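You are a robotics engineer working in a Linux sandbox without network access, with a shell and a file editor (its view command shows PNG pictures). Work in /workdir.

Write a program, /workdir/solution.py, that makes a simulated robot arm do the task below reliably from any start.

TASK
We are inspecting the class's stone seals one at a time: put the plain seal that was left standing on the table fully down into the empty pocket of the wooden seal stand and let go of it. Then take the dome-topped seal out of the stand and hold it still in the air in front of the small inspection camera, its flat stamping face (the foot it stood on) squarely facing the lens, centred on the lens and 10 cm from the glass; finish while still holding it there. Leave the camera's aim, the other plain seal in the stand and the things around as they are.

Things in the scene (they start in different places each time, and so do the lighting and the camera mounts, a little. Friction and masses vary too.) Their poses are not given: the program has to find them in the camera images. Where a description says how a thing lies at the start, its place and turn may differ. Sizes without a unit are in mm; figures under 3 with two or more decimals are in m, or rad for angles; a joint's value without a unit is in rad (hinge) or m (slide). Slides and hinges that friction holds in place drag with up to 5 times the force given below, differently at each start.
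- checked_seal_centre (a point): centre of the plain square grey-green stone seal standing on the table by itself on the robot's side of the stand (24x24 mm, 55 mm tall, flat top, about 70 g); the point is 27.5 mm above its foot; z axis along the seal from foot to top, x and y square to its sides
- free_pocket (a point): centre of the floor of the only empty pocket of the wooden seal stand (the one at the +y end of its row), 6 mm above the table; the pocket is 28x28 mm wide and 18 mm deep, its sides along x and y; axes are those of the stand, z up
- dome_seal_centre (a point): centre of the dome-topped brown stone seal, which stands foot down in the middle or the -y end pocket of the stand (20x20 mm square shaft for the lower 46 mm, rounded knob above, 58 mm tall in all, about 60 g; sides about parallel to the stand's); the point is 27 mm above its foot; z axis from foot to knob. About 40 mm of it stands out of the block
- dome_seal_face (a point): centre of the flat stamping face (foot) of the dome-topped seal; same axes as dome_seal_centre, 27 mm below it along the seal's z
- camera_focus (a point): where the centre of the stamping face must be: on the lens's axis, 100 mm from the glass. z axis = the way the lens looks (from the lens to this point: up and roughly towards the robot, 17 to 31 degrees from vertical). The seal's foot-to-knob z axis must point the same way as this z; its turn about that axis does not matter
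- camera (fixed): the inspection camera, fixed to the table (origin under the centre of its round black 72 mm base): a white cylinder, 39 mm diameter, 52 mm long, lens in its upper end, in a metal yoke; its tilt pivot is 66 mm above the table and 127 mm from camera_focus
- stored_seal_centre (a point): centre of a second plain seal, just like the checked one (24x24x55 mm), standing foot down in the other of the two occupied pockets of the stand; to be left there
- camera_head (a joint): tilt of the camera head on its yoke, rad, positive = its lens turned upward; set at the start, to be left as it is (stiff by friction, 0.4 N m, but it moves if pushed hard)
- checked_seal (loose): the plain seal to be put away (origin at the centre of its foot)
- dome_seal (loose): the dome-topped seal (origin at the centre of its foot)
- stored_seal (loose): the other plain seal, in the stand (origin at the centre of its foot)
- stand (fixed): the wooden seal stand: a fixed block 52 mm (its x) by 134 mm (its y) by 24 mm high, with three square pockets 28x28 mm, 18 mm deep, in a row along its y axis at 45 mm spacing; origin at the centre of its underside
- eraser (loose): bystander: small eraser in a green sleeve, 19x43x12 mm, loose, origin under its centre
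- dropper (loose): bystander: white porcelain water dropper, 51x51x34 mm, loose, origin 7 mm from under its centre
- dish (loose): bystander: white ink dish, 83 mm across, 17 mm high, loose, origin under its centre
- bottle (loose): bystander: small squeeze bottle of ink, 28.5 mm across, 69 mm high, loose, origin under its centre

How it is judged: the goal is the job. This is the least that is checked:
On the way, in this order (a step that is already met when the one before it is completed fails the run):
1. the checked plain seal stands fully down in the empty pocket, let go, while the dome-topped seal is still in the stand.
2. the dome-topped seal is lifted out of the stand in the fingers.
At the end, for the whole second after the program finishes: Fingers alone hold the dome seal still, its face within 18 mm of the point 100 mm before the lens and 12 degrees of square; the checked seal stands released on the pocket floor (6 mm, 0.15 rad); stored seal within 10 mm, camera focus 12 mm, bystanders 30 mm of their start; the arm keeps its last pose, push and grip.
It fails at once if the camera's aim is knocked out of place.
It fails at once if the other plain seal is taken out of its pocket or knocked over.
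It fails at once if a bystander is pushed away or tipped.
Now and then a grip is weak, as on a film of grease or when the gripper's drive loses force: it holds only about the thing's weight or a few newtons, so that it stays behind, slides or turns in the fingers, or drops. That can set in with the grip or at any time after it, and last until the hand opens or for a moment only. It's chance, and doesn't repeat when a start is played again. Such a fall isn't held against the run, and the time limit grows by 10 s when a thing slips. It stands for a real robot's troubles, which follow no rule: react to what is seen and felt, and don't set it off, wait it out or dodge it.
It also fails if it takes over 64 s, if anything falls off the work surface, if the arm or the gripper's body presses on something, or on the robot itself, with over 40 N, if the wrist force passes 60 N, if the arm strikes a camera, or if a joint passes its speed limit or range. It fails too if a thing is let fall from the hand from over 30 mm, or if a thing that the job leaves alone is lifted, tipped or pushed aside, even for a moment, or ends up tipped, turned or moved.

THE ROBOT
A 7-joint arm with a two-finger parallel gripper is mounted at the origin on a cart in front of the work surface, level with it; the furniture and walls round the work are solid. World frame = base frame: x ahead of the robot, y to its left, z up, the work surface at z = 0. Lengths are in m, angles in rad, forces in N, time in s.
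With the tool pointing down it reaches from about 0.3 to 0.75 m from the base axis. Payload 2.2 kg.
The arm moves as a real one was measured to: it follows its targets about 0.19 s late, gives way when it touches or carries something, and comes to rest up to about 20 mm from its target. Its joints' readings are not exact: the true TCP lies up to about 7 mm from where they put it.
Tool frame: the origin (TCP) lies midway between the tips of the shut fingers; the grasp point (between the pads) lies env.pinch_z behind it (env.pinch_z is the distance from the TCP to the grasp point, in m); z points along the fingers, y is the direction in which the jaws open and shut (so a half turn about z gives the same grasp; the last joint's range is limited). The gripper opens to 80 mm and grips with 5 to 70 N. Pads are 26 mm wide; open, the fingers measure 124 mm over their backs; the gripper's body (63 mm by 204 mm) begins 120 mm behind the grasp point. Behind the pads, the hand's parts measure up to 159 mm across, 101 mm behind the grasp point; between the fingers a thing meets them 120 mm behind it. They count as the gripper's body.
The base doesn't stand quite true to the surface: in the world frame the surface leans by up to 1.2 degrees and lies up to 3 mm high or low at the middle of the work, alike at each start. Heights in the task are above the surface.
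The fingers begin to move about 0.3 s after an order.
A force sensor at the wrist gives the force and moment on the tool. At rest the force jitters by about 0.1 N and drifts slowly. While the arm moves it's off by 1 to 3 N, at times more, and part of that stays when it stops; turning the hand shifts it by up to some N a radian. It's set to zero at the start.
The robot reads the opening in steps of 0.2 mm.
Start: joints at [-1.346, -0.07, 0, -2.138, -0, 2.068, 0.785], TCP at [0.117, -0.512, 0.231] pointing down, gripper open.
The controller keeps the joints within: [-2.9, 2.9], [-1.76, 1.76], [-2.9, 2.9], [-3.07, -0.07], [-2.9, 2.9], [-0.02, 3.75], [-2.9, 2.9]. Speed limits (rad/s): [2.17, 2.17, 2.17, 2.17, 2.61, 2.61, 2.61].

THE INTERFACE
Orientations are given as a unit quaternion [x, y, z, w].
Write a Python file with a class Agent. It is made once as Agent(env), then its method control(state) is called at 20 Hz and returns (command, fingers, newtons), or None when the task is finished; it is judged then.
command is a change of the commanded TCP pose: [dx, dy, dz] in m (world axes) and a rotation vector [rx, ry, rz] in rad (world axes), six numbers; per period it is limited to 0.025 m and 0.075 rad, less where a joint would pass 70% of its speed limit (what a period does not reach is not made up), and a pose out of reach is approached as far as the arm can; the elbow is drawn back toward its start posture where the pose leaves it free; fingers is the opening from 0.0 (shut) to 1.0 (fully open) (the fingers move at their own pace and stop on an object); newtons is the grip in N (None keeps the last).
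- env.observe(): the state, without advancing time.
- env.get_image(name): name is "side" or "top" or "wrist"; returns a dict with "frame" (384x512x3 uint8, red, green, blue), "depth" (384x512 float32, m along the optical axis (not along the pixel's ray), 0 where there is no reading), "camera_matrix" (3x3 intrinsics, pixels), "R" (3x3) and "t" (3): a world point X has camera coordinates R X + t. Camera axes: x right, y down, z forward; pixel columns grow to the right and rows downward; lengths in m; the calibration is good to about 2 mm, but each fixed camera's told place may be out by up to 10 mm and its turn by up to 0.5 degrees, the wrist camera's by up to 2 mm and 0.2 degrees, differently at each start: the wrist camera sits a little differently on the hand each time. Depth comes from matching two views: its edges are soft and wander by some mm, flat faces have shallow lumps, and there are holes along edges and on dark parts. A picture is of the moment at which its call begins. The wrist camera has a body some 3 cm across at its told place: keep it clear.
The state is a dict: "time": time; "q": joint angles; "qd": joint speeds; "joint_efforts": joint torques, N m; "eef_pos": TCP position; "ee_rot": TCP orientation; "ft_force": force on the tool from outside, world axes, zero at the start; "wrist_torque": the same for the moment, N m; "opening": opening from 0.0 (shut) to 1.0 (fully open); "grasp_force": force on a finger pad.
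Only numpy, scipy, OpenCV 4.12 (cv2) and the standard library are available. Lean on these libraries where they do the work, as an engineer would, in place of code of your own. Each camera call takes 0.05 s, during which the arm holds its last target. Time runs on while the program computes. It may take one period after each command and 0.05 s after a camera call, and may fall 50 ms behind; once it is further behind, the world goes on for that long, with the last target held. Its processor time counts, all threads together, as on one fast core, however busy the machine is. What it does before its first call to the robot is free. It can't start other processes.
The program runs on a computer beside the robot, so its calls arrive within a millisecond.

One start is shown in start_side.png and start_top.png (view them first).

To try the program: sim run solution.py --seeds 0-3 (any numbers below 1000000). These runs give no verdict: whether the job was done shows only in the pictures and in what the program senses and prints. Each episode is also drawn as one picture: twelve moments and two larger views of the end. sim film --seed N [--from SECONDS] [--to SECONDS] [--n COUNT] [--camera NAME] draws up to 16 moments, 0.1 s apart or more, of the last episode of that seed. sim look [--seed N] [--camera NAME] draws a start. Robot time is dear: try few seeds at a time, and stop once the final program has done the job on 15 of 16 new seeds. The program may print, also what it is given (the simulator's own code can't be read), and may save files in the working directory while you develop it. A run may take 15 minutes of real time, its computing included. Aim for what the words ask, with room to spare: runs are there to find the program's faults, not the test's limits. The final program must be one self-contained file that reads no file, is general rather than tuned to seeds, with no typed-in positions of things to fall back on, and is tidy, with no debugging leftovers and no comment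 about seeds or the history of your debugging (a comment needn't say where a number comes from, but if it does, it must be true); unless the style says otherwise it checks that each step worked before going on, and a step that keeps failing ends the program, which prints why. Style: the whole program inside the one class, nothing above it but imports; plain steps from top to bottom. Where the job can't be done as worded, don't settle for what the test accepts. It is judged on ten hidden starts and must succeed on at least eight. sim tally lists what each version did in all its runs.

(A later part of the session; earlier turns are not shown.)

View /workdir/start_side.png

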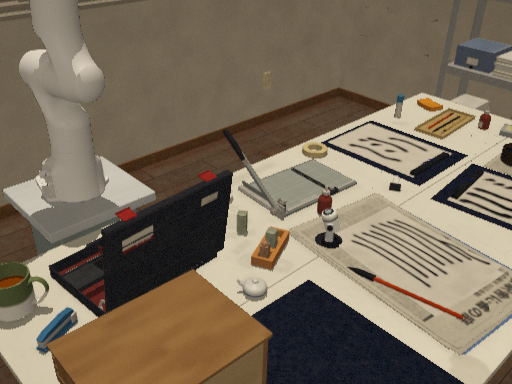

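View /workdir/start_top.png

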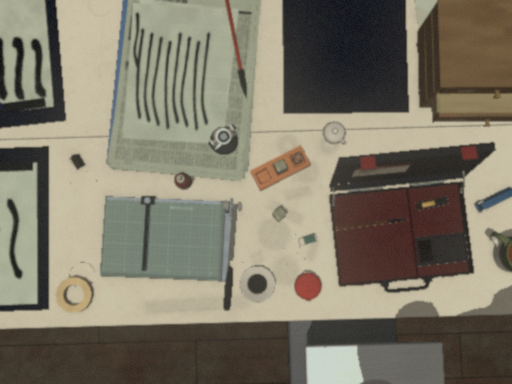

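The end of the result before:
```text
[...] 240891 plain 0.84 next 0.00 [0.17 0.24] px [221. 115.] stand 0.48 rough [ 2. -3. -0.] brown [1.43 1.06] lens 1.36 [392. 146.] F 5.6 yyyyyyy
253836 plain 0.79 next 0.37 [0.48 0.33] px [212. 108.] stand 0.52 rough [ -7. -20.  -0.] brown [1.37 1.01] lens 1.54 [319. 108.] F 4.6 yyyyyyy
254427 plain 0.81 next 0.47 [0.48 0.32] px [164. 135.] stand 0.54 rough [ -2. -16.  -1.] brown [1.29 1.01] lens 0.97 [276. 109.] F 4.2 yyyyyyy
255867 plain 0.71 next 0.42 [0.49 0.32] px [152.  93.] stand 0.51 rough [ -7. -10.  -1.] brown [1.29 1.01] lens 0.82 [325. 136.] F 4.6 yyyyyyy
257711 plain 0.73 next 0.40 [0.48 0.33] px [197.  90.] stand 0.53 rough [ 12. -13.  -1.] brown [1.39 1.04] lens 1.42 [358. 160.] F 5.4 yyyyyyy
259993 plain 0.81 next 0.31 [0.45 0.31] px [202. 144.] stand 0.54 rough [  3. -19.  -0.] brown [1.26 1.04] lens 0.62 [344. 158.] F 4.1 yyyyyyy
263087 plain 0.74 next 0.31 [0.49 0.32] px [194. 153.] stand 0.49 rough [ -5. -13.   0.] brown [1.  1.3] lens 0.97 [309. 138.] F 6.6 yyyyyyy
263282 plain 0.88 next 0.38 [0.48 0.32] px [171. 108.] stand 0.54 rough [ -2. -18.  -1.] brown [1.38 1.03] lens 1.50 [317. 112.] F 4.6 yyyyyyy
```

```bash
cd /workdir; sed -n 1,480p solution.py
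```

```bash
cd /workdir; sed -n '481,$p' solution.py; awk 'length>115{print FILENAME": "FNR": "length}' solution.py
```

```text
import itertools
from collections import deque
from types import SimpleNamespace

import cv2
import numpy as np
from scipy.optimize import least_squares
from scipy.spatial import cKDTree
from scipy.spatial.transform import Rotation


class Agent:
    """Puts the plain seal away, then shows the dome seal to the inspection camera.

    Poses are 4x4 matrices in the table frame (z = height above the surface).
    A seal's frame is at the centre of its foot; once a grip is chosen, its y axis
    lies along the jaws. The steps are generators that yield one command a period.
    """

    STAND = (0.052, 0.134, 0.024)
    POCKET_WIDTH, POCKET_FLOOR, POCKET_SPACING = 0.028, 0.006, 0.045
    PIVOT_HEIGHT, PIVOT_TO_GLASS, GLASS_TO_FOCUS, HEAD_RADIUS = 0.066, 0.027, 0.100, 0.0195
    FULL_OPENING, SPARE_OPENING, GRIP_NEWTONS = 0.080, 0.024, 40.0
    BUMP_NEWTONS = 16.0
    PERIOD = 0.05
    LOOKOUT_HEIGHT = 0.35
    CELL = 0.0015
    CHART_STEP, CHART_CELLS = 0.004, 201
    TRIES = 6

    class Failure(Exception):
        """The job cannot be done."""

    class Mishap(Exception):
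        """A step went wrong, but may be tried again."""

    def __init__(self, env):
        cv2.setNumThreads(1)
        self.env = env
        self.state = env.observe()
        # knob: radius of the dome as the depth pictures show it; pinch: height of the grasp point above the foot.
        self.plain = SimpleNamespace(name="plain seal", width=0.024, shaft=0.055, height=0.055, knob=0.0, pinch=0.043)
        self.dome = SimpleNamespace(name="dome seal", width=0.020, shaft=0.046, height=0.058, knob=0.009, pinch=0.042)
        self.held = None
        self.lens_sightings = []
        self.table = np.eye(4)
        self.sent = self.hand()
        self.goals = deque([self.hand()] * 6, maxlen=6)
        self.trim, self.push = np.zeros(6), np.zeros(6)
        self.gap = self.FULL_OPENING
        self.steps = self.job()

    def control(self, state):
        self.state = state
        try:
            return next(self.steps, None)
        except (self.Failure, self.Mishap) as why:
            self.say(f"giving up: {why}")
            return None

    def say(self, text):
        print(f"{self.state['time']:5.1f} s  {text}")

    # ------------------------------------------------------------------ the job

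    def job(self):
        yield from self.survey()
        self.other = self.dome
        yield from self.persist(self.plain, self.put_plain_seal_away)
        self.other = self.plain
        yield from self.persist(self.dome, self.show_dome_seal)

    def survey(self):
        """Fly over the stand and find the table, the stand, the seals and the camera."""
        overhead = self.look("top")
        rough = self.find_stand_roughly(overhead)
        # Two lookouts, as the fingers hide part of each view. A quarter turn of the hand
        # puts the wrist camera on the side of the stand's free end.
        self.lookouts = [self.pose(rough + [*aside, self.LOOKOUT_HEIGHT], yaw=np.pi / 2, roll=np.pi)
                         for aside in ((-0.06, -0.04), (0.0, 0.07))]
        yield from self.swing(self.lookouts[0])
        self.level(self.look(), rough)
        first = self.look()
        self.stand = self.find_stand(first, rough)
        self.dome.home = self.find_dome_pocket(first)
        self.dome.pose = self.fit_seal(first, self.dome, self.dome.home, [0.003, 0.003, 0, 0, 0, 0.05])
        self.plain.pose = self.find_plain_on_table(first)
        yield from self.move(self.lookouts[1], speed=0.25)
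        yield from self.wait(0.3)
        second = self.look()
        self.lens = self.find_lens(second)
        if self.lens is None:
            raise self.Failure("the inspection camera's lens is not in view")
        self.map_surroundings([first, second], overhead, self.stand[:3, 3] - rough)

    def persist(self, seal, step):
        """Do a step with a seal; after a mishap, get the seal standing again and repeat."""
        for attempt in range(self.TRIES):
            try:
                if attempt:
                    yield from self.recover(seal)
                return (yield from step(seal))
            except self.Mishap as why:
                self.say(f"{seal.name}: {why}")
        raise self.Failure(f"the {seal.name} went wrong {self.TRIES} times")

    def put_plain_seal_away(self, seal):
        if not self.is_seated(seal.pose, self.pocket(1)):
            yield from self.pick(seal, self.upright_grip(seal))
            yield from self.put_in_pocket(seal, self.pocket(1))
            if not self.is_seated(seal.pose, self.pocket(1)):
                raise self.Mishap("it does not stand on the pocket's floor")
        self.say("the plain seal stands in its pocket")

    def show_dome_seal(self, seal):
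        yield from self.pick(seal, self.upright_grip(seal))
        motion = self.move(self.shifted(self.goal(), 0.06), self.at_focus())
        for _ in range(self.TRIES):
            yield from self.carry(seal, itertools.chain(motion, self.settle(0.002, 1.0), self.wait(0.3)), firmly=True)
            view = self.look()
            shift = self.update_held(view, seal)
            if shift > 0.007:
                raise self.Mishap("it has slid in the fingers")
            self.refresh_lens(view)
            face = self.inv(self.lens) @ view.hand @ self.held
            miss = np.linalg.norm(face[:3, 3] - [0, 0, self.GLASS_TO_FOCUS])
            slant = np.degrees(np.arccos(min(face[2, 2], 1.0)))
            if miss < 0.004 and slant < 3.0 and shift < 0.003 and len(self.lens_sightings) != 1:
                self.say(f"the dome seal faces the lens, {miss * 1000:.1f} mm and {slant:.1f} degrees off")
                return
            motion = self.move(self.at_focus())
        raise self.Mishap("it does not stay still before the lens")

    # ----------------------------------------------------------------- handling

    def pick(self, seal, grip):
        """Grip a resting seal and lift it higher than the stand's top."""
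        self.gap = seal.width + grip.spare
        yield from self.travel(self.shifted(seal.pose @ grip.pose, 0.05))
        view = self.look()
        seal.pose = self.fit_resting(view, seal, seal.pose)
        if self.agreement(view, seal, seal.pose) < 0.5:
            raise self.Mishap("it is not where it was seen")
        yield from self.move(seal.pose @ grip.pose, speed=0.07)
        yield from self.settle(0.002, 0.8)
        grasp = self.hand()
        yield from self.fingers(0.0)
        # The jaws centre and square the seal, but leave it where it was along the pads.
        self.held = self.inv(grip.pose)
        self.held[[0, 2], 3] = (self.inv(grasp) @ seal.pose)[[0, 2], 3]
        try:
            lift = self.move(self.shifted(self.goal(), 0.040), speed=0.06)
            yield from self.carry(seal, itertools.chain(lift, self.wait(0.15)), firmly=True)
            if self.update_held(self.look(), seal, trust=1.0) > 0.007:
                raise self.Mishap("it slid in the fingers as it was lifted")
        except self.Mishap:
            if self.is_holding(seal):
                yield from self.halt(0.05)
                yield from self.carry(seal, self.lower(grasp))
                yield from self.release(seal, grip.spare)
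            raise

    def put_in_pocket(self, seal, pocket):
        """Stand the held seal in a pocket, with the jaws across the row of pockets."""
        seat = self.inv(self.stand) @ pocket @ self.pose(yaw=np.pi / 2)
        depth = self.STAND[2] - self.POCKET_FLOOR
        # If the foot keeps catching on the rim, the aim is nudged a little each way.
        for nudge in ((0, 0), (0, 0), (0.002, 0), (-0.002, 0), (0, 0.002), (0, -0.002)):
            above = self.shifted(self.stand @ seat @ self.inv(self.held), depth + 0.024)
            yield from self.carry(seal, self.travel(above))
            view = self.look()
            self.update_held(view, seal)
            self.stand = self.fit_stand(view, self.stand)
            if not self.fits_pocket(seal, pocket):
                raise self.Mishap("it has turned too far in the fingers")
            seated = self.stand @ seat @ self.pose([*nudge, 0]) @ self.inv(self.held)
            yield from self.carry(seal, self.lower(seated, rim=depth))
            view = self.look()
            self.update_held(view, seal, trust=0.0)
            if self.is_seated(view.hand @ self.held, self.stand @ seat):
                return (yield from self.release(seal, 0.016))
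            self.say(f"{seal.name}: it stopped short of the pocket's floor")
        raise self.Failure(f"the {seal.name} does not go into its pocket")

    def put_on_table(self, seal, lying=False):
        place = self.plan_spot(seal, lying)
        yield from self.carry(seal, self.travel(self.shifted(place @ self.inv(self.held), 0.03)))
        self.update_held(self.look(), seal)
        yield from self.carry(seal, self.lower(place @ self.inv(self.held)))
        yield from self.release(seal, self.SPARE_OPENING)

    def release(self, seal, spare):
        """Let go, rise off the seal and see how it rests."""
        seal.pose, self.held = self.at_rest(self.hand() @ self.held), None
        yield from self.fingers(seal.width + spare)
        yield from self.move(self.shifted(self.goal(), 0.06))
        yield from self.wait(0.2)
        view = self.look()
        seal.pose = self.fit_resting(view, seal, seal.pose)
        if self.agreement(view, seal, seal.pose) < 0.6:
            raise self.Mishap("it did not stay as it was put down")

    def is_holding(self, seal):
        return self.held is not None and -0.008 < self.opening() - seal.width < 0.004

    def carry(self, seal, motion, firmly=False):
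        """Make a motion, breaking it off if the seal is lost (or, firmly, if the grip fades)."""
        for command in motion:
            yield command
            if not self.is_holding(seal):
                raise self.Mishap("it is not between the fingers")
            if firmly and self.state["grasp_force"] < 0.3 * self.GRIP_NEWTONS:
                raise self.Mishap("the grip has gone weak")

    def update_held(self, view, seal, trust=0.5):
        """Measure the seal's pose in the hand again; returns how far either end has shifted.

        A small shift is mostly noise, so only the share `trust` of it is taken over.
        """
        held = self.find_in_hand(view, seal)
        if held is None:
            return np.inf
        ends = np.array([[0, 0, 0], [0, 0, seal.height]])
        shift = np.linalg.norm(self.apply(held, ends) - self.apply(self.held, ends), axis=1).max()
        self.held = self.moved(self.held, self.offset(self.held, held) * (trust if shift < 0.003 else 1.0))
        return shift

    def is_seated(self, pose, pocket):
        within = self.inv(pocket) @ pose
        return (abs(within[:3, 3]) < [0.007, 0.007, 0.004]).all() and within[2, 2] > np.cos(0.12)

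    def fits_pocket(self, seal, pocket):
        """Whether the hand has room to put the seal into a pocket the way it now holds it."""
        hand = self.shifted(pocket @ self.pose(yaw=np.pi / 2) @ self.inv(self.held), 0.004)
        return hand[2, 2] < -np.cos(0.5) and self.room(hand[None], seal.width + 0.016)[0] > 0

    # ----------------------------------------------------------------- recovery

    def recover(self, seal):
        """Get a seal that has slipped standing again, out of the hand and at a known pose."""
        if self.is_holding(seal):
            yield from self.wait(0.3)
        if self.is_holding(seal):
            self.update_held(self.look(), seal)
            if seal is self.dome and self.fits_pocket(seal, seal.home):
                yield from self.put_in_pocket(seal, seal.home)
            else:
                yield from self.put_on_table(seal, lying=self.held[2, 2] > -0.5)
        else:
            yield from self.search(seal)
        for _ in range(2):
            if seal.pose[2, 2] < np.cos(0.6):
                yield from self.stand_up(seal)

    def search(self, seal):
        """Find a lost seal: where it stood, else under the hand, else anywhere in sight from high up."""
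        lost_at = (seal.pose if self.held is None else self.hand() @ self.held)[:3, 3]
        self.held = None
        if self.gap == 0:
            yield from self.fingers(seal.width + self.SPARE_OPENING)
        view = self.look()
        pose = self.fit_resting(view, seal, seal.pose)
        if self.agreement(view, seal, pose) > 0.9:
            seal.pose = pose
            return
        pose = yield from self.look_for(seal, lost_at, 0.14)
        for lookout in self.lookouts[::-1]:
            if pose is None:
                yield from self.travel(lookout)
                pose = self.find_fallen(self.look(), seal, self.stand[:3, 3], 0.35)
        if pose is not None and np.linalg.norm(self.middle(seal, pose) - self.hand()[:3, 3]) > 0.19:
            pose = yield from self.look_for(seal, self.middle(seal, pose), 0.06)
        if pose is None:
            raise self.Mishap("it cannot be found")
        # The plain seal's ends look alike; a toppled thing's foot stays nearer to where it fell.
        away = (self.middle(seal, pose) - lost_at)[:2] @ pose[:2, 2]
        if not seal.knob and pose[2, 2] < 0.3 and away < 0:
            pose = pose @ self.pose([0, 0, seal.height], roll=np.pi)
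        seal.pose = pose
        self.say(f"{seal.name}: found, {np.degrees(np.arccos(pose[2, 2])):.0f} degrees from upright")

    def look_for(self, seal, place, reach):
        """Look down on a place from just short of it, so that the fingers do not hide it."""
        yield from self.move(self.shifted(self.goal(), max(0.08 - self.goal()[2, 3], 0)))
        self.gap = self.FULL_OPENING
        yield from self.travel(self.pose([place[0], place[1] - 0.01, 0.17], yaw=np.pi / 2, roll=np.pi))
        view = self.look()
        self.stand = self.fit_stand(view, self.stand)
        return self.find_fallen(view, seal, place, reach)

    def stand_up(self, seal):
        """Take a lying seal with the hand leaning towards its top and stand it on the table.

        If there is no room to lean that way, it is only laid down somewhere that has room.
        """
        grip = self.choose_grip(seal, [0.040, 0.046], np.radians([45, 52]), np.radians(45))
        if grip is None or grip.room < 0.35:
            grip = self.choose_grip(seal, [0.020, 0.028, 0.036], np.radians(np.arange(45, 136, 15)), np.pi / 2)
        if grip is None:
            raise self.Failure(f"the {seal.name} lies where the fingers cannot get at it")
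        yield from self.pick(seal, grip)
        yield from self.put_on_table(seal, lying=self.held[2, 2] > -0.5)

    # ----------------------------------------------------------------- planning

    def pocket(self, index):
        """Floor of a pocket; index 1 is the free one, 0 the middle, -1 the far end."""
        return self.stand @ self.pose([0, index * self.POCKET_SPACING, self.POCKET_FLOOR])

    def at_focus(self):
        """The hand's pose that shows the held seal to the lens with the least turning."""
        axis = self.lens[:3, 2]
        now = (self.goal() @ self.held)[:3, :3]
        target = self.pose(self.lens[:3, 3] + self.GLASS_TO_FOCUS * axis)
        target[:3, :3] = Rotation.align_vectors([axis], [now[:, 2]])[0].as_matrix() @ now
        return target @ self.inv(self.held)

    def middle(self, seal, pose):
        return self.apply(pose, np.array([0, 0, seal.height / 2]))

    def at_rest(self, pose):
        """The pose that a seal rocks into when let go, on the face that is most nearly down."""
        axis = np.argmax(abs(pose[2, :3]))
        up = [0, 0, np.sign(pose[2, axis])]
        return self.moved(pose, np.r_[0, 0, 0, Rotation.align_vectors([up], [pose[:3, axis]])[0].as_rotvec()])

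    def grip_pose(self, height, lean):
        """The hand's pose in the seal's frame; a positive lean is towards the wrist camera."""
        return self.pose([0, 0, height], pitch=lean, roll=np.pi) @ self.pose([0, 0, self.env.pinch_z])

    def upright_grip(self, seal):
        grip = self.choose_grip(seal, [seal.pinch, seal.pinch + 0.006], [0.0, 0.12, 0.24], 0.0)
        if grip is None:
            raise self.Failure(f"there is no room to grip the {seal.name}")
        return grip

    def choose_grip(self, seal, heights, leans, best_lean):
        """The roomiest plain grip, or None if there is none; turns the seal's frame to suit it."""
        corners = np.mgrid[-1:2:2, -1:2:2, 0:2].reshape(3, -1).T * [seal.width / 2, seal.width / 2, seal.shaft]
        ground = self.apply(seal.pose, corners)[:, 2].min()
        options = []
        for side, height, lean, way in itertools.product(range(4), heights, leans, (1, -1)):
            frame = seal.pose @ self.pose(yaw=side * np.pi / 2)
            pose = self.grip_pose(height, lean * way)
            hand = frame @ pose
            if abs(hand[2, 1]) > 0.71 or hand[2, 2] > -0.6:
                continue
            # The hand is drawn back if its fingertips would touch the ground.
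            sunk = max(ground + 0.004 + 0.012 * abs(hand[2, 0]) - hand[2, 3], 0)
            pose = pose @ self.pose([0, 0, sunk / hand[2, 2]])
            merit = 0.2 * hand[1, 0] - 0.15 * abs(self.yaw(hand) - self.yaw(self.hand()))
            merit -= 0.4 * abs(lean - best_lean) + 0.05 * (way < 0) + 0.4 * (height != heights[0])
            for spare in (self.SPARE_OPENING, self.SPARE_OPENING / 2):
                room = self.room((frame @ pose)[None], seal.width + spare)[0]
                if room > 0:
                    options.append(SimpleNamespace(frame=frame, pose=pose, spare=spare, room=room,
                                                   merit=merit + room + 10 * spare))
        if not options:
            return None
        grip = max(options, key=lambda option: option.merit)
        seal.pose = grip.frame
        return grip

    def plan_spot(self, seal, lying):
        """A flat, bare place for the held seal, with room to put it down and to take it up again."""
        grid = np.mgrid[-0.2:0.201:0.02, -0.16:0.161:0.02, 0:1].reshape(3, -1).T + self.stand[:3, 3]
        radius = 0.036 if lying else 0.028
        highest, lowest = self.highest_near(grid, radius), self.lowest_near(grid, radius)
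        grid[:, 2] = np.maximum(highest - 0.003, 0)
        spots = grid[(highest < 0.011) & (lowest > np.maximum(highest - 0.006, -0.01))]
        grip = self.inv(self.held)
        if lying:
            way = np.sign(-grip[0, 2])
            attitude = self.pose([way * seal.height / 2, 0, seal.width / 2], pitch=-way * np.pi / 2)
            next_grip = self.grip_pose(0.040, way * np.pi / 4) @ self.pose([0, 0, -0.015])
        else:
            attitude, next_grip = np.eye(4), self.grip_pose(seal.pinch, 0.0)
        turns = np.array([self.pose(yaw=yaw) @ attitude for yaw in np.arange(0, 6.2, np.pi / 6)])
        places = np.tile(turns, (len(spots), 1, 1))
        places[:, :3, 3] += np.repeat(spots, len(turns), axis=0)
        gap = seal.width + self.SPARE_OPENING
        rooms = self.room(places @ grip, gap)
        places, rooms = places[rooms > 0.3], rooms[rooms > 0.3]
        rooms = np.minimum(rooms, self.room(places @ next_grip, gap))
        if not (rooms > 0.3).any():
            raise self.Failure(f"there is no room to put the {seal.name} down")
        hands, now = places @ grip, self.hand()
        way = np.linalg.norm(hands[:, :2, 3] - now[:2, 3], axis=1) + 0.1 * abs(self.yaw(hands) - self.yaw(now))
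        merit = rooms + 0.3 * hands[:, 1, 0] - way - 20 * places[:, 2, 3]
        return places[np.argmax(np.where(rooms > 0.3, merit, -np.inf))]

    def room(self, hands, gap):
        """For each pose of the hand: 1 if it has ample room, below 0 if it collides or is out of reach."""
        # Spheres that stand for the hand: centre, radius and the clearance wanted round it.
        spheres = [(0, y, z, 0.036, 0.03) for y in np.linspace(-0.078, 0.078, 7) for z in (-0.165, -0.195)]
        spheres += [(0, y, -0.118, 0.020, 0.02) for y in (-0.062, -0.035, 0.035, 0.062)]
        spheres += [(0, 0, -0.25, 0.055, 0.03), (0, 0, -0.32, 0.075, 0.03), (0.08, 0.015, -0.19, 0.03, 0.03)]
        for x, side, back in itertools.product((-0.006, 0.006), (-1, 1), (0.008, 0.02, 0.035, 0.055, 0.08)):
            radius = 0.0015 + 0.21 * back
            spheres.append((x, side * (gap / 2 + radius), -back, radius, 0.005))
        spheres = np.array(spheres)
        # Reach is judged by the distance from shoulder to wrist and by the last joint's turn.
        stretch = np.linalg.norm(hands[:, :3, 3] - 0.32 * hands[:, :3, 2] - [0, 0, 0.333], axis=1)
        within = (stretch > 0.38) & (stretch < 0.80) & (self.yaw(hands) > -0.5) & (self.yaw(hands) < 3.2)
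        centres = spheres[:, :3] @ hands[within, :3, :3].transpose(0, 2, 1) + hands[within, None, :3, 3]
        rooms = np.full(len(hands), -1.0)
        rooms[within] = ((self.distance_to_things(centres) - spheres[:, 3]) / spheres[:, 4]).min(axis=1)
        return np.minimum(rooms, 1.0)

    # ------------------------------------------------------------------- motion

    def hand(self):
        """The measured pose of the TCP."""
        pose = np.eye(4)
        pose[:3, :3] = Rotation.from_quat(self.state["ee_rot"]).as_matrix()
        pose[:3, 3] = self.state["eef_pos"]
        return self.inv(self.table) @ pose

    def goal(self):
        return self.inv(self.table) @ self.goals[-1]

    def opening(self):
        return self.state["opening"] * self.FULL_OPENING

    def command(self, goal=None):
        """One period's command: towards a goal with PI feedback against the joints'
        friction, or, without a goal, just as before."""
        if goal is None:
            self.goals.append(self.goals[-1])
        else:
            # The arm runs four periods behind its goals.
            error = self.offset(self.table @ self.hand(), self.goals[-4])
            pace = self.offset(self.goals[0], self.goals[-1]) / (5 * self.PERIOD)
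            if np.linalg.norm(pace[:3]) < 0.035 and np.linalg.norm(pace[3:]) < 0.1:
                rate = [2.8, 2.8, 2.0, 1.2, 1.2, 1.2] * self.limited(error, 0.003, 0.02)
                self.trim = self.limited(self.trim + rate * self.PERIOD, 0.02, 0.05)
            else:
                self.trim *= 0.8
            self.push = [0.6, 0.6, 0.4, 0.3, 0.3, 0.3] * self.limited(error, 0.01, 0.02)
            self.goals.append(self.table @ goal)
        step = self.offset(self.sent, self.moved(self.goals[-1], self.trim + self.push))
        step /= max(1.0, np.linalg.norm(step[:3]) / 0.025, np.linalg.norm(step[3:]) / 0.075)
        self.sent = self.moved(self.sent, step)
        return step, self.gap / self.FULL_OPENING, self.GRIP_NEWTONS

    def wait(self, seconds):
        for _ in range(round(seconds / self.PERIOD)):
            yield self.command()

    def follow(self, path, seconds):
        """Run along path(0..1), easing in and out; back off if the hand bumps into something."""
        count, rest = int(np.ceil(seconds / self.PERIOD)), self.state["ft_force"]
        for i in range(1, count + 1):
            yield self.command(path((1 - np.cos(np.pi * i / count)) / 2))
            if np.linalg.norm(self.state["ft_force"] - rest) > self.BUMP_NEWTONS:
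                back = self.shifted(self.hand(), 0.015)
                for _ in range(8):
                    yield self.command(back)
                raise self.Mishap("the hand has bumped into something")

    def move(self, *targets, speed=0.2):
        """Move through the targets without stopping on the way."""
        poses = [self.goal(), *targets]
        ways = [self.offset(start, end) for start, end in zip(poses, targets)]
        spans = [max(np.linalg.norm(way[:3]) / speed, np.linalg.norm(way[3:]) / 0.8, 1e-3) for way in ways]
        times = np.r_[0, np.cumsum(spans)]

        def path(share):
            progress = np.interp(share * times[-1], times, np.arange(len(times)))
            leg = min(int(progress), len(spans) - 1)
            return self.blend(poses[leg], poses[leg + 1], progress - leg)

        yield from self.follow(path, times[-1] + 0.25)

    def travel(self, target):
        """Go to a pose by the lowest way that keeps the hand and its load clear of things."""
        start = self.goal()
        enough = np.clip(self.room(np.array([start, target]), self.gap).min(), 0.4, 0.8)
        best = (-np.inf, None)
        for height in (0.0, 0.10, 0.15, 0.22, 0.30):
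```

```text
            ends = [self.shifted(end, max(height - end[2, 3], 0)) for end in (start, target)]
            way = np.array([self.blend(*ends, share) for share in np.linspace(0, 1, 13)])
            rooms = self.room(way, self.gap)
            tips = way if self.held is None else way @ self.held
            rooms = np.minimum(rooms, (self.distance_to_things(tips[:, :3, 3]) - 0.008) / 0.008)
            room = min(rooms[1:-1].min(), enough)
            if room > best[0] + 0.05:
                best = (room, [ends[0], *way[3::3]])
        yield from self.move(*best[1], target)
        for _ in range(3):
            yield from self.settle(0.004, 0.6)
            error = self.offset(self.table @ self.hand(), self.goals[-1])
            if np.linalg.norm(error[:3]) < 0.009 and np.linalg.norm(error[3:]) < 0.05:
                return
            # The controller drops what it cannot do within a period, so that is sent again.
            self.sent = self.moved(self.sent, -self.limited(error, 0.015, 0.1))
            yield from self.wait(0.35)
        raise self.Mishap("the hand did not get where it was sent")

    def swing(self, target):
        """Rise and circle the base to a pose with the tool pointing down."""
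        def polar(pose):
            x, y, z = pose[:3, 3]
            return np.array([np.hypot(x, y), np.arctan2(y, x), z, self.yaw(pose)])

        def path(share):
            radius, bearing, _, yaw = start + (end - start) * share
            z = start[2] + (end[2] - start[2]) * (1 - (1 - share) ** 5)
            return self.pose([radius * np.cos(bearing), radius * np.sin(bearing), z], yaw=yaw, roll=np.pi)

        start, end = polar(self.goal()), polar(target)
        yield from self.follow(path, 3.6)
        yield from self.wait(0.4)

    def settle(self, tolerance, seconds):
        """Close in on the goal until the hand has stayed near it, or the time is up."""
        near = 0
        for _ in range(round(seconds / self.PERIOD)):
            yield self.command(self.goal())
            near = near + 1 if np.linalg.norm((self.hand() - self.goal())[:3, 3]) < tolerance else 0
            if near == 3:
                return

    def lower(self, target, rim=None):
        """Line up over the target and sink until something is touched, at most to just below it.

        Just above a rim (given as its height over the target) it creeps while it is off line.
        """
        start, rest = self.goal(), self.state["ft_force"][2]
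        height, bottom = start[2, 3], target[2, 3] - 0.005
        for i in itertools.count(1):
            error = (self.hand() - target)[:3, 3]
            astray = rim is not None and rim < error[2] < rim + 0.010 and np.hypot(*error[:2]) > 0.0012
            height -= (0.005 if astray else 0.02) * self.PERIOD
            goal = self.blend(start, target, min(i / 6, 1.0))
            goal[2, 3] = max(height, bottom)
            yield self.command(goal)
            if height < bottom - 0.006 or i > 6 and self.state["ft_force"][2] - rest > 3.5:
                break
        yield from self.halt(0.25)

    def halt(self, seconds):
        """Stop rising or sinking."""
        goal = self.goal()
        goal[2, 3] = self.hand()[2, 3]
        self.goals.extend([self.table @ goal] * self.goals.maxlen)
        yield from self.wait(seconds)

    def fingers(self, gap):
        """Open or shut the fingers and wait until they have stopped."""
        self.gap = gap
        yield from self.wait(0.4)
        for _ in range(20):
            before = self.opening()
            yield from self.wait(0.1)
            if abs(self.opening() - before) < 0.0003:
                return

    # --------------------------------------------------------------- perception

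    def look(self, name="wrist"):
        """A picture with a table-frame point for each pixel (NaN if there is no good one)."""
        self.state = self.env.observe()
        image = self.env.get_image(name)
        extrinsics = np.eye(4)
        extrinsics[:3, :3], extrinsics[:3, 3] = image["R"], image["t"]
        extrinsics = extrinsics @ self.table
        matrix, depth = image["camera_matrix"], image["depth"]
        depth = np.where(depth > 0, depth, cv2.medianBlur(depth, 3))
        spread = cv2.morphologyEx(depth, cv2.MORPH_GRADIENT, np.ones((3, 3)))
        good = np.where((depth > 0) & (spread < 0.045 * depth), depth, np.nan)
        rows, columns = np.indices(depth.shape, dtype=np.float32)
        rays = np.dstack([columns * good, rows * good, good])
        eye = self.inv(extrinsics)
        points = cv2.transform(rays, np.c_[eye[:3, :3] @ np.linalg.inv(matrix), eye[:3, 3]])
        return SimpleNamespace(colour=image["frame"], depth=depth, points=points, eye=eye[:3, 3],
                               projection=matrix @ extrinsics[:3], hand=self.hand())

    def find_stand_roughly(self, view):
        """The orange patch with the stand's size in the overhead picture."""
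        hsv = cv2.cvtColor(view.colour, cv2.COLOR_RGB2HSV)
        found = []
        for saturation in (90, 110, 130):
            orange = cv2.inRange(hsv, (6, saturation, 60), (19, 255, 255))
            count, labels, stats, _ = cv2.connectedComponentsWithStats(orange)
            for label in range(1, count):
                if not 300 < stats[label, cv2.CC_STAT_AREA] < 2500:
                    continue
                points = view.points[(labels == label) & np.isfinite(view.points[..., 2])]
                if len(points) > 100 and abs(np.median(points[:, 2])) < 0.06:
                    centre, size, _ = cv2.minAreaRect(points[:, :2].copy())
                    found.append((np.abs(np.sort(size) - self.STAND[:2]).sum(), centre))
        if not found or min(found)[0] > 0.04:
            raise self.Failure("the stand is not in the overhead picture")
        return np.array([*min(found)[1], 0.0])

    def level(self, view, centre):
        """Fit the table's plane round a place and make it the frame of all poses."""
        points = view.points[::4, ::4].reshape(-1, 3) - centre
        points = points[(np.hypot(points[:, 0], points[:, 1]) < 0.16) & (abs(points[:, 2]) < 0.02)]
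        design = np.c_[points[:, :2], np.ones(len(points))]
        slope_x, slope_y, height = least_squares(
            lambda plane: design @ plane - points[:, 2], [0, 0, np.percentile(points[:, 2], 30)],
            loss="cauchy", f_scale=0.0006, x_scale=[0.01, 0.01, 0.001]).x
        self.table = (self.pose(centre + [0, 0, height], pitch=-slope_x, roll=slope_y)
                      @ self.pose(-centre))

    def plan_view(self, view, layers, height, centre, reach):
        """Picture layers redrawn on a level plane, and the place of each of its cells."""
        count = 2 * int(reach / self.CELL) + 1
        corner = centre[:2] - self.CELL * (count // 2)
        plane = np.array([[self.CELL, 0, corner[0]], [0, self.CELL, corner[1]], [0, 0, height], [0, 0, 1]])
        drawn = cv2.warpPerspective(layers.astype(np.float32), view.projection @ plane, (count, count),
                                    flags=cv2.INTER_LINEAR | cv2.WARP_INVERSE_MAP)
        return cv2.split(drawn), np.dstack(np.indices((count, count))[::-1]) * self.CELL + corner

    def match_top(self, view, height, size, centre, reach, allowed=None):
        """Best match for a free-standing rectangular top face: its score and its foot's pose."""
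        rise = view.points[..., 2] - height
        layers = np.dstack([abs(rise) < 0.005, rise > -0.008])
        (level, high), places = self.plan_view(view, layers, height, centre, reach + max(size) / 2 + 0.015)
        usable = np.linalg.norm(places - centre[:2], axis=2) < reach
        if allowed is not None:
            usable &= allowed(places)
        half = int((np.hypot(*size) / 2 + 0.012) / self.CELL)
        y, x = np.mgrid[-half:half + 1, -half:half + 1] * self.CELL
        best = (-1.0, None)
        for yaw in np.arange(0, np.pi / 2 if size[0] == size[1] else np.pi, np.pi / 30):
            outside = np.maximum(abs(x * np.cos(yaw) + y * np.sin(yaw)) - size[0] / 2,
                                 abs(y * np.cos(yaw) - x * np.sin(yaw)) - size[1] / 2)
            face, border = outside < -0.001, (outside > 0.001) & (outside < 0.008)
            score = (cv2.filter2D(level, -1, face / face.sum())
                     - cv2.filter2D(high, -1, border / border.sum()))
            _, top, _, (column, row) = cv2.minMaxLoc(score, usable.astype(np.uint8))
            if top > best[0]:
                best = (top, self.pose([*places[row, column], 0], yaw=yaw))
        return best

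    def find_stand(self, view, rough):
        score, stand = self.match_top(view, self.STAND[2], self.STAND[:2], rough, 0.04)
        if score < 0.3:
            raise self.Failure("the wrist camera does not see the stand")
        ends = [stand, stand @ self.pose(yaw=np.pi)]
        end_pocket = [0, self.POCKET_SPACING, self.STAND[2]]
        fill = [self.sample(view, end @ self.pose(end_pocket), 0.008)[0][2] for end in ends]
        return self.fit_stand(view, ends[int(np.argmin(fill))])

    def seen_at(self, view, points):
        """What the picture shows in the direction of these points: points and colours."""
        columns, rows = np.round(self.project(view, points)).astype(int).T
        rows, columns = rows.clip(0, view.depth.shape[0] - 1), columns.clip(0, view.depth.shape[1] - 1)
        return view.points[rows, columns], view.colour[rows, columns].astype(float)

    def sample(self, view, place, radius):
        """Median point and colour seen in the direction of a small patch."""
        patch = np.mgrid[-1:1:9j, -1:1:9j, 0:1].reshape(3, -1).T * radius
        points, colours = self.seen_at(view, self.apply(place, patch))
        points = points[np.isfinite(points[:, 2])]
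        return np.median(points, axis=0) if len(points) else np.full(3, np.inf), np.median(colours, axis=0)

    def find_dome_pocket(self, view):
        """Of the two stored seals the dome seal is the browner."""
        def brownness(pocket):
            red, green, _ = self.sample(view, self.shifted(pocket, 0.052), 0.005)[1]
            return red / green
        return max([self.pocket(0), self.pocket(-1)], key=brownness)

    def find_plain_on_table(self, view):
        seal = self.plain
        score, where = self.match_top(
            view, seal.height, (seal.width, seal.width), self.stand[:3, 3] - 0.1 * self.stand[:3, 0], 0.2,
            lambda places: (places - self.stand[:2, 3]) @ self.stand[:2, 0] < -self.STAND[0] / 2)
        if score < 0.5:
            raise self.Failure("no plain seal stands on the robot's side of the stand")
        return self.fit_resting(view, seal, where)

    def find_lens(self, view):
        """The lens is a pale disc in a dark ring in a white rim, at the head's height."""
        height = self.PIVOT_HEIGHT + 0.9 * self.PIVOT_TO_GLASS
        grey = np.log(cv2.cvtColor(view.colour, cv2.COLOR_RGB2GRAY) + np.float32(20))
        layers = np.dstack([grey, abs(view.points[..., 2] - height) < 0.012])
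        (grey, high), places = self.plan_view(view, layers, height, view.eye, 0.35)
        radius = np.hypot(*np.mgrid[-13:14, -13:14]) * self.CELL

        def mean(layer, inner, outer):
            band = (radius >= inner) & (radius < outer)
            return cv2.filter2D(layer, -1, band / band.sum())

        contrast = np.minimum(mean(grey, 0, 0.006), mean(grey, 0.0145, 0.018)) - mean(grey, 0.0085, 0.012)
        _, score, _, (column, row) = cv2.minMaxLoc(contrast * (mean(high, 0, 0.015) > 0.5))
        centre = self.sample(view, self.pose([*places[row, column], height]), 0.005)[0]
        face = view.points[np.linalg.norm(view.points - centre, axis=2) < 0.011]
        if score < 0.2 or len(face) < 30:
            return None
        normal = np.linalg.svd(face - face.mean(axis=0), full_matrices=False)[2][2]
        lens = self.fit_lens(view, self.aimed(centre, normal * np.sign(normal[2])), 0.15)
        # The head tilts about the line through the two ends of its yoke, which gives its heading.
        pivot = lens[:3, 3] - self.PIVOT_TO_GLASS * lens[:3, 2]
        around = view.points[np.linalg.norm(view.points - pivot, axis=2) < 0.045] - pivot
        around = around[abs(around[:, 2] - 0.005) < 0.008]
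        aside = around @ self.aimed(pivot, lens[:3, 2])[:3, 1]
        left, right = around[abs(aside - 0.0285) < 0.0045], around[abs(aside + 0.0285) < 0.0045]
        if min(len(left), len(right)) < 15:
            return lens
        axle = left.mean(axis=0) - right.mean(axis=0)
        lens = self.pose(lens[:3, 3], yaw=np.arctan2(-axle[0], axle[1]), pitch=np.arccos(lens[2, 2]))
        return self.fit_lens(view, lens, 0.0)

    def refresh_lens(self, view):
        """Average the lens's pose over the close views that agree with what is known of it."""
        lens = self.find_lens(view)
        if lens is not None:
            within = self.inv(self.lens) @ lens
            if np.linalg.norm(within[:3, 3]) < 0.015 and within[2, 2] > np.cos(0.25):
                self.lens_sightings.append(lens[:3, 2:].T)
                self.lens = self.aimed(*np.mean(self.lens_sightings, axis=0)[::-1])

    def map_surroundings(self, views, overhead, misplacement):
        """Chart the heights of all things but the two seals that are to be moved.

        The chart is in the stand's frame, so it gains from each closer look at the stand.
        Cells that nothing was seen in hold -1.
        """
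        near = np.vstack([view.points[view.points[..., 2] < view.hand[2, 3] - 0.04] for view in views])
        for seal in (self.plain, self.dome):
            near[self.seal_distance(seal, self.apply(self.inv(seal.pose), near)) < 0.009, 2] = 0
        far = self.apply(self.inv(self.table), overhead.points.reshape(-1, 3)) + misplacement * [1, 1, 0]
        points = np.vstack([near, far[far[:, 2] > 0.11]])
        self.chart = np.full((self.CHART_CELLS, self.CHART_CELLS), -1, np.float32)
        np.maximum.at(self.chart, self.chart_cell(points), points[:, 2].astype(np.float32))
        self.chart[[0, -1]] = self.chart[:, [0, -1]] = -1
        cells = np.argwhere(self.chart > 0.011)
        tops = np.c_[(cells - self.CHART_CELLS // 2) * self.CHART_STEP, self.chart[tuple(cells.T)]]
        solid = np.vstack([tops[tops[:, 2] > drop] - [0, 0, drop] for drop in np.arange(0, 0.3, 0.012)])
        self.obstacles = cKDTree(solid, balanced_tree=False)

    def chart_cell(self, points):
        cells = self.apply(self.inv(self.stand), points)[:, :2] / self.CHART_STEP + self.CHART_CELLS // 2
        return tuple(np.round(cells).clip(0, self.CHART_CELLS - 1).astype(int).T)

    def highest_near(self, points, radius):
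        """The greatest charted height within a radius of each point."""
        return cv2.dilate(self.chart, self.disc(radius))[self.chart_cell(points)]

    def lowest_near(self, points, radius):
        """The least charted height within a radius of each point, small blind spots aside."""
        patched = cv2.morphologyEx(self.chart, cv2.MORPH_CLOSE, self.disc(0.008))
< truncated lines 268-296 >
....hand @ best[1], [0.003, 0.003, 0.003, 0, 0.08, 0])
        return self.inv(view.hand) @ pose if self.agreement(view, seal, pose) > 0.4 else None

    def find_fallen(self, view, seal, centre, reach):
        """The pose of a seal that may lie anyhow near a place, or None: it is what the chart lacks."""
        points = view.points
        fresh = np.linalg.norm(points[..., :2] - centre[:2], axis=2) < reach
        fresh &= (points[..., 2] > 0.009) & (points[..., 2] < 0.10)
        new = points[fresh][:, 2] > self.highest_near(points[fresh], 0.008) + 0.007
        new &= self.seal_distance(self.other, self.apply(self.inv(self.other.pose), points[fresh])) > 0.012
        fresh[fresh] = new
        fresh = cv2.morphologyEx(fresh.astype(np.uint8), cv2.MORPH_OPEN, np.ones((5, 5)))
        _, labels, stats, _ = cv2.connectedComponentsWithStats(fresh)
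        best = (0.45, None)
        for label in 1 + np.argsort(-stats[1:, cv2.CC_STAT_AREA])[:3]:
            blob = points[labels == label]
            blob = blob[::len(blob) // 120 + 1]
            for guess in self.guess_poses(seal, blob):
                pose = self.fit_points(seal, blob, guess)
                explained = np.mean(abs(self.seal_distance(seal, self.apply(self.inv(pose), blob))) < 0.0025)
                score = explained * self.agreement(view, seal, pose)
                if score > best[0]:
                    best = (score, pose)
            if best[1] is not None:
                flat = self.at_rest(best[1])
                pose = flat if np.linalg.norm(self.offset(flat, best[1])[3:]) < 0.22 else best[1]
                pose[:3, 3] += self.middle(seal, best[1]) - self.middle(seal, pose)
                return self.fit_resting(view, seal, pose)
        return None

    def guess_poses(self, seal, blob):
        """Standing, leaning and lying poses that might account for a blob of points."""
        middle, top = blob.mean(axis=0), np.percentile(blob[:, 2], 95)
        along = np.linalg.svd(blob[:, :2] - middle[:2], full_matrices=False)[2][0]
        heading = np.arctan2(along[1], along[0])
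        attitudes = [(yaw, 0.0) for yaw in (0.0, 0.5, 1.0)]
        attitudes += [(heading + turn, tilt) for turn in (0, np.pi) for tilt in (0.5, 1.1, np.pi / 2)]
        for yaw, tilt in attitudes:
            rise = (seal.height * np.cos(tilt) + seal.width * np.sin(tilt)) / 2
            yield self.pose([*middle[:2], top - rise], yaw=yaw, pitch=tilt) @ self.pose([0, 0, -seal.height / 2])

    def agreement(self, view, seal, pose):
        """The share of the pixels within a seal's expected outline that do show its surface."""
        inside = np.mgrid[-1:1:4j, -1:1:4j, 0.1:0.95:12j].reshape(3, -1).T
        inside = self.apply(pose, inside * [seal.width / 2 - 0.003, seal.width / 2 - 0.003, seal.shaft])
        seen = self.seen_at(view, inside)[0]
        hidden = np.linalg.norm(seen - view.eye, axis=1) < np.linalg.norm(inside - view.eye, axis=1) - 0.07
        seen = seen[np.isfinite(seen[:, 2]) & ~hidden]
        hits = abs(self.seal_distance(seal, self.apply(self.inv(pose), seen))) < 0.003
        return hits.sum() / max(len(seen), len(inside) / 2)

    # ------------------------------------------------------------ model fitting

    def fit(self, view, guess, freedom, outline, surface, lowest=0.0):
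        """Refine a pose so that its model lies on the depth points and then on the colour edges.

        freedom: how far the guess may be out along and about its own axes (0 = fixed).
        outline(eye): points and directions of the edges seen from eye, in the model's frame.
        surface(points): distances of model-frame points from the model's surface.
        lowest: the height below which the thing is hidden.
        """
        free = np.flatnonzero(freedom)

        def posed(x):
            change = np.zeros(6)
            change[free] = x * np.asarray(freedom)[free]
            return guess @ self.moved(np.eye(4), change)

        def misfit(x, edges):
            pose = posed(x)
            errors = surface(self.apply(self.inv(pose), cloud)) / 0.003
            if edges:
                edge, normal, found = edges
                across = ((self.project(view, self.apply(pose, edge)) - found) * normal).sum(axis=1)
                errors = np.r_[errors, across / 0.8]
            return np.r_[x, np.sign(errors) * np.sqrt(np.log1p(errors ** 2))]

        def improved(x, edges=None):
            return x + least_squares(lambda step: misfit(x + step, edges), 0 * x, ftol=1e-3, max_nfev=12).x

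        def visible(pose):
            edge, direction = outline(self.apply(self.inv(pose), view.eye))
            points = self.apply(pose, edge)
            seen = cv2.remap(view.depth, self.project(view, points)[None].astype(np.float32), None,
                             cv2.INTER_NEAREST, borderValue=-1)[0]
            depth = points @ view.projection[2, :3] + view.projection[2, 3]
            keep = ((seen == 0) | (seen > depth - 0.025)) & (points[:, 2] > lowest - 0.004)
            return edge[keep], direction[keep]

        cloud = view.points[::2, ::2].reshape(-1, 3)
        cloud = cloud[(np.linalg.norm(cloud - guess[:3, 3], axis=1) < 0.08) & (cloud[:, 2] > lowest + 0.005)]
        cloud = cloud[abs(surface(self.apply(self.inv(guess), cloud))) < 0.007]
        cloud = cloud[::len(cloud) // 200 + 1]
        x = improved(np.zeros(len(free)))
        for reach, spread in ((4, 1.5), (0, 1.5), (0, 1.0)):
            edge, direction = visible(posed(x))
            if len(edge) > 10:
                x = improved(x, self.find_edges(view, posed(x), edge, direction, reach, spread))
        return posed(x)

    def find_edges(self, view, pose, edge, direction, reach, spread):
        """For each outline point, the colour edge that runs close by.

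        The outline as a whole is first slid by up to `reach` pixels to where it fits best.
        """
        pixels = self.project(view, self.apply(pose, edge))
        along = self.project(view, self.apply(pose, edge + 0.001 * direction)) - pixels
        normal = along[:, ::-1] * [1, -1] / np.linalg.norm(along, axis=1, keepdims=True)
        offsets = np.arange(-8, 8.01, 0.25)
        lines = (pixels[:, None] + normal[:, None] * offsets[:, None]).astype(np.float32)
        profile = cv2.remap(view.colour, lines, None, cv2.INTER_LINEAR, borderMode=cv2.BORDER_REPLICATE)
        profile = cv2.GaussianBlur(profile.astype(np.float32), (9, 1), 2)
        # Changes of hue count for more than changes of brightness, which may be shadows.
        profile = np.sqrt(profile + 4)
        profile -= 0.6 * profile.mean(axis=2, keepdims=True)
        contrast = np.linalg.norm(np.gradient(profile, offsets, axis=1), axis=2)
        slides = np.mgrid[-reach:reach + 0.1:0.5, -reach:reach + 0.1:0.5].reshape(2, -1).T
        steps = np.round((slides @ normal.T - offsets[0]) / 0.25).astype(int)
        merit = np.sqrt(np.minimum(contrast, 1.0))[np.arange(len(edge)), steps].mean(axis=1)
        expected = normal @ slides[np.argmax(merit * (1 - 0.005 * (slides ** 2).sum(axis=1)))]
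        peaks = contrast * (contrast >= cv2.dilate(contrast, np.ones((1, 5))))
        nearness = np.exp(-0.5 * ((offsets - expected[:, None]) / spread) ** 2)
        best = np.argmax(np.sqrt(peaks) * nearness, axis=1)
        keep = (peaks[np.arange(len(best)), best] > 0.12) & (abs(offsets[best] - expected) < 2 * spread)
        return edge[keep], normal[keep], (pixels + normal * offsets[best, None])[keep]

    def box_outline(self, centre, half, eye, top_only=False):
        """Points and directions along the edges of a box that can be seen from eye."""
        points, directions = [], []
        for axis, first, second in itertools.product(range(3), (-1, 1), (-1, 1)):
            signs = np.roll([0, first, second], axis)
            facing = (signs * (eye - centre) > half) & (signs != 0)
            if facing.any() and (signs[2] > 0 or not top_only):
                direction = np.eye(3)[axis]
                steps = np.arange(0.002 - half[axis], half[axis] - 0.0015, 0.002)
                points.append(centre + signs * half + steps[:, None] * direction)
                directions.append(np.tile(direction, (len(steps), 1)))
        return np.vstack(points), np.vstack(directions)

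    def fit_stand(self, view, guess):
        def outline(eye):
            half = np.array(self.STAND) / 2
            block = self.box_outline(half * [0, 0, 1], half, eye)
            rim = self.box_outline(np.array([0, self.POCKET_SPACING, self.STAND[2]]),
                                   np.array([0.5, 0.5, 0]) * self.POCKET_WIDTH, eye, top_only=True)
            return np.vstack([block[0], rim[0]]), np.vstack([block[1], rim[1]])

        def surface(points):
            block = self.box_distance(points - [0, 0, self.STAND[2] / 2], np.array(self.STAND) / 2)
            pocket = self.box_distance(points - [0, self.POCKET_SPACING, self.POCKET_FLOOR + 0.05],
                                       [self.POCKET_WIDTH / 2, self.POCKET_WIDTH / 2, 0.05])
            return np.maximum(block, -pocket)

        return self.fit(view, guess, [0.003, 0.003, 0.002, 0, 0, 0.015], outline, surface)

    def seal_distance(self, seal, points):
        half = np.array([seal.width, seal.width, seal.shaft]) / 2
        distance = self.box_distance(points - [0, 0, half[2]], half)
        if seal.knob:
            ball = np.linalg.norm(points - [0, 0, seal.shaft], axis=-1) - seal.knob
            distance = np.minimum(distance, ball)
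        return distance

    def fit_seal(self, view, seal, guess, freedom):
        def outline(eye):
            # Rounded edges make the outline a little smaller than the seal.
            size = np.array([seal.width, seal.width, seal.shaft])
            edge, direction = self.box_outline(size * [0, 0, 0.5], size / 2 - 0.0008, eye)
            if seal.knob:
                sight = (eye - [0, 0, seal.shaft]) / np.linalg.norm(eye - [0, 0, seal.shaft])
                beside = np.linalg.norm(np.cross(edge - [0, 0, seal.shaft], sight), axis=1) > seal.knob
                keep = beside | ((edge - [0, 0, seal.shaft]) @ sight > -0.002)
                edge, direction = edge[keep], direction[keep]
            return edge, direction

        in_stand = (abs(self.inv(self.stand) @ guess)[:2, 3] < np.array(self.STAND[:2]) / 2).all()
        return self.fit(view, guess, freedom, outline, lambda points: self.seal_distance(seal, points),
                        self.STAND[2] if in_stand else 0.0)

    def fit_resting(self, view, seal, guess):
        """Refine the place of a resting seal and its turn about the vertical."""
        turn = 0.1 * np.eye(3)[np.argmax(abs(guess[2, :3]))]
        return self.fit_seal(view, seal, guess, [0.004, 0.004, 0.003, *turn])

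    def fit_points(self, seal, points, guess):
        """The pose near a guess that best lays the seal's surface on the points."""
        def misfit(change):
            local = self.apply(self.inv(guess @ self.moved(np.eye(4), change)), points)
            return np.r_[self.seal_distance(seal, local) / 0.002, change / ([0.01] * 3 + [0.2] * 3)]
        change = least_squares(misfit, np.zeros(6), loss="soft_l1", x_scale=[0.01] * 3 + [0.2] * 3, max_nfev=12).x
        return guess @ self.moved(np.eye(4), change)

    def fit_lens(self, view, guess, sideways):
        """Pose of the lens glass (z = the way it looks)."""
        circle = self.circle()
        tangent = np.cross([0, 0, 1], circle)

        def outline(eye):
            # Both rims of the dark ring, then the barrel's grey band and its rear end.
            near = circle @ eye > self.HEAD_RADIUS + 0.15 * np.linalg.norm(eye)
            rings = [circle * 0.0080, circle * 0.0133]
            rings += [circle[near] * self.HEAD_RADIUS - [0, 0, depth] for depth in (0.0113, 0.0183, 0.0505)]
            return np.vstack(rings), np.vstack([tangent] * 2 + [tangent[near]] * 3)

        def surface(points):
            radius = np.hypot(points[:, 0], points[:, 1])
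            barrel = (points[:, 2] < -0.008) & (points[:, 2] > -0.048)
            return np.where(radius < 0.012, points[:, 2], np.where(barrel, radius - self.HEAD_RADIUS, 0.01))

        return self.fit(view, guess, [0.003, 0.003, 0.003, sideways, 0.15, 0], outline, surface)

    # ----------------------------------------------------------------- geometry

    @staticmethod
    def pose(position=(0, 0, 0), yaw=0.0, pitch=0.0, roll=0.0):
        pose = np.eye(4)
        pose[:3, :3] = Rotation.from_euler("ZYX", [yaw, pitch, roll]).as_matrix()
        pose[:3, 3] = position
        return pose

    def aimed(self, position, axis):
        return self.pose(position, yaw=np.arctan2(axis[1], axis[0]), pitch=np.arctan2(np.hypot(*axis[:2]), axis[2]))

    @staticmethod
    def inv(pose):
        return np.linalg.inv(pose)

    @staticmethod
    def apply(pose, points):
        return points @ pose[:3, :3].T + pose[:3, 3]

    @staticmethod
    def offset(start, end):
        """Shift and rotation vector that take one pose to another."""
        turn = Rotation.from_matrix(end[:3, :3] @ start[:3, :3].T).as_rotvec()
        return np.r_[end[:3, 3] - start[:3, 3], turn]

    @staticmethod
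    def moved(pose, offset):
        result = pose.copy()
        result[:3, :3] = cv2.Rodrigues(offset[3:])[0] @ pose[:3, :3]
        result[:3, 3] += offset[:3]
        return result

    def shifted(self, pose, height):
        return self.pose([0, 0, height]) @ pose

    @staticmethod
    def yaw(hands):
        """The heading of hand poses, unwrapped to suit the range of the last joint."""
        return (np.arctan2(hands[..., 1, 0], hands[..., 0, 0]) + 2.0) % (2 * np.pi) - 2.0

    def blend(self, start, end, share):
        """A pose of the hand between two others: heading and tilt change evenly."""
        yaws = self.yaw(start), self.yaw(end)
        tilts = self.pose(yaw=-yaws[0]) @ start, self.pose(yaw=-yaws[1]) @ end
        pose = self.pose(yaw=np.interp(share, [0, 1], yaws)) @ self.moved(tilts[0], share * self.offset(*tilts))
        pose[:3, 3] = (1 - share) * start[:3, 3] + share * end[:3, 3]
        return pose

    @staticmethod
    def limited(offset, shift, turn):
        bound = np.repeat([shift, turn], 3)
        return np.clip(offset, -bound, bound)

    @staticmethod
    def project(view, points):
        image = points @ view.projection[:, :3].T + view.projection[:, 3]
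        return image[:, :2] / image[:, 2:]

    @staticmethod
    def circle():
        angles = np.linspace(0, 2 * np.pi, 36, endpoint=False)
        return np.c_[np.cos(angles), np.sin(angles), 0 * angles]

    @staticmethod
    def box_distance(points, half):
        beyond = abs(points) - half
        return np.linalg.norm(np.maximum(beyond, 0), axis=-1) + np.minimum(beyond.max(axis=-1), 0)
solution.py: 42: 118
solution.py: 43: 118
solution.py: 119: 118
solution.py: 997: 116
```

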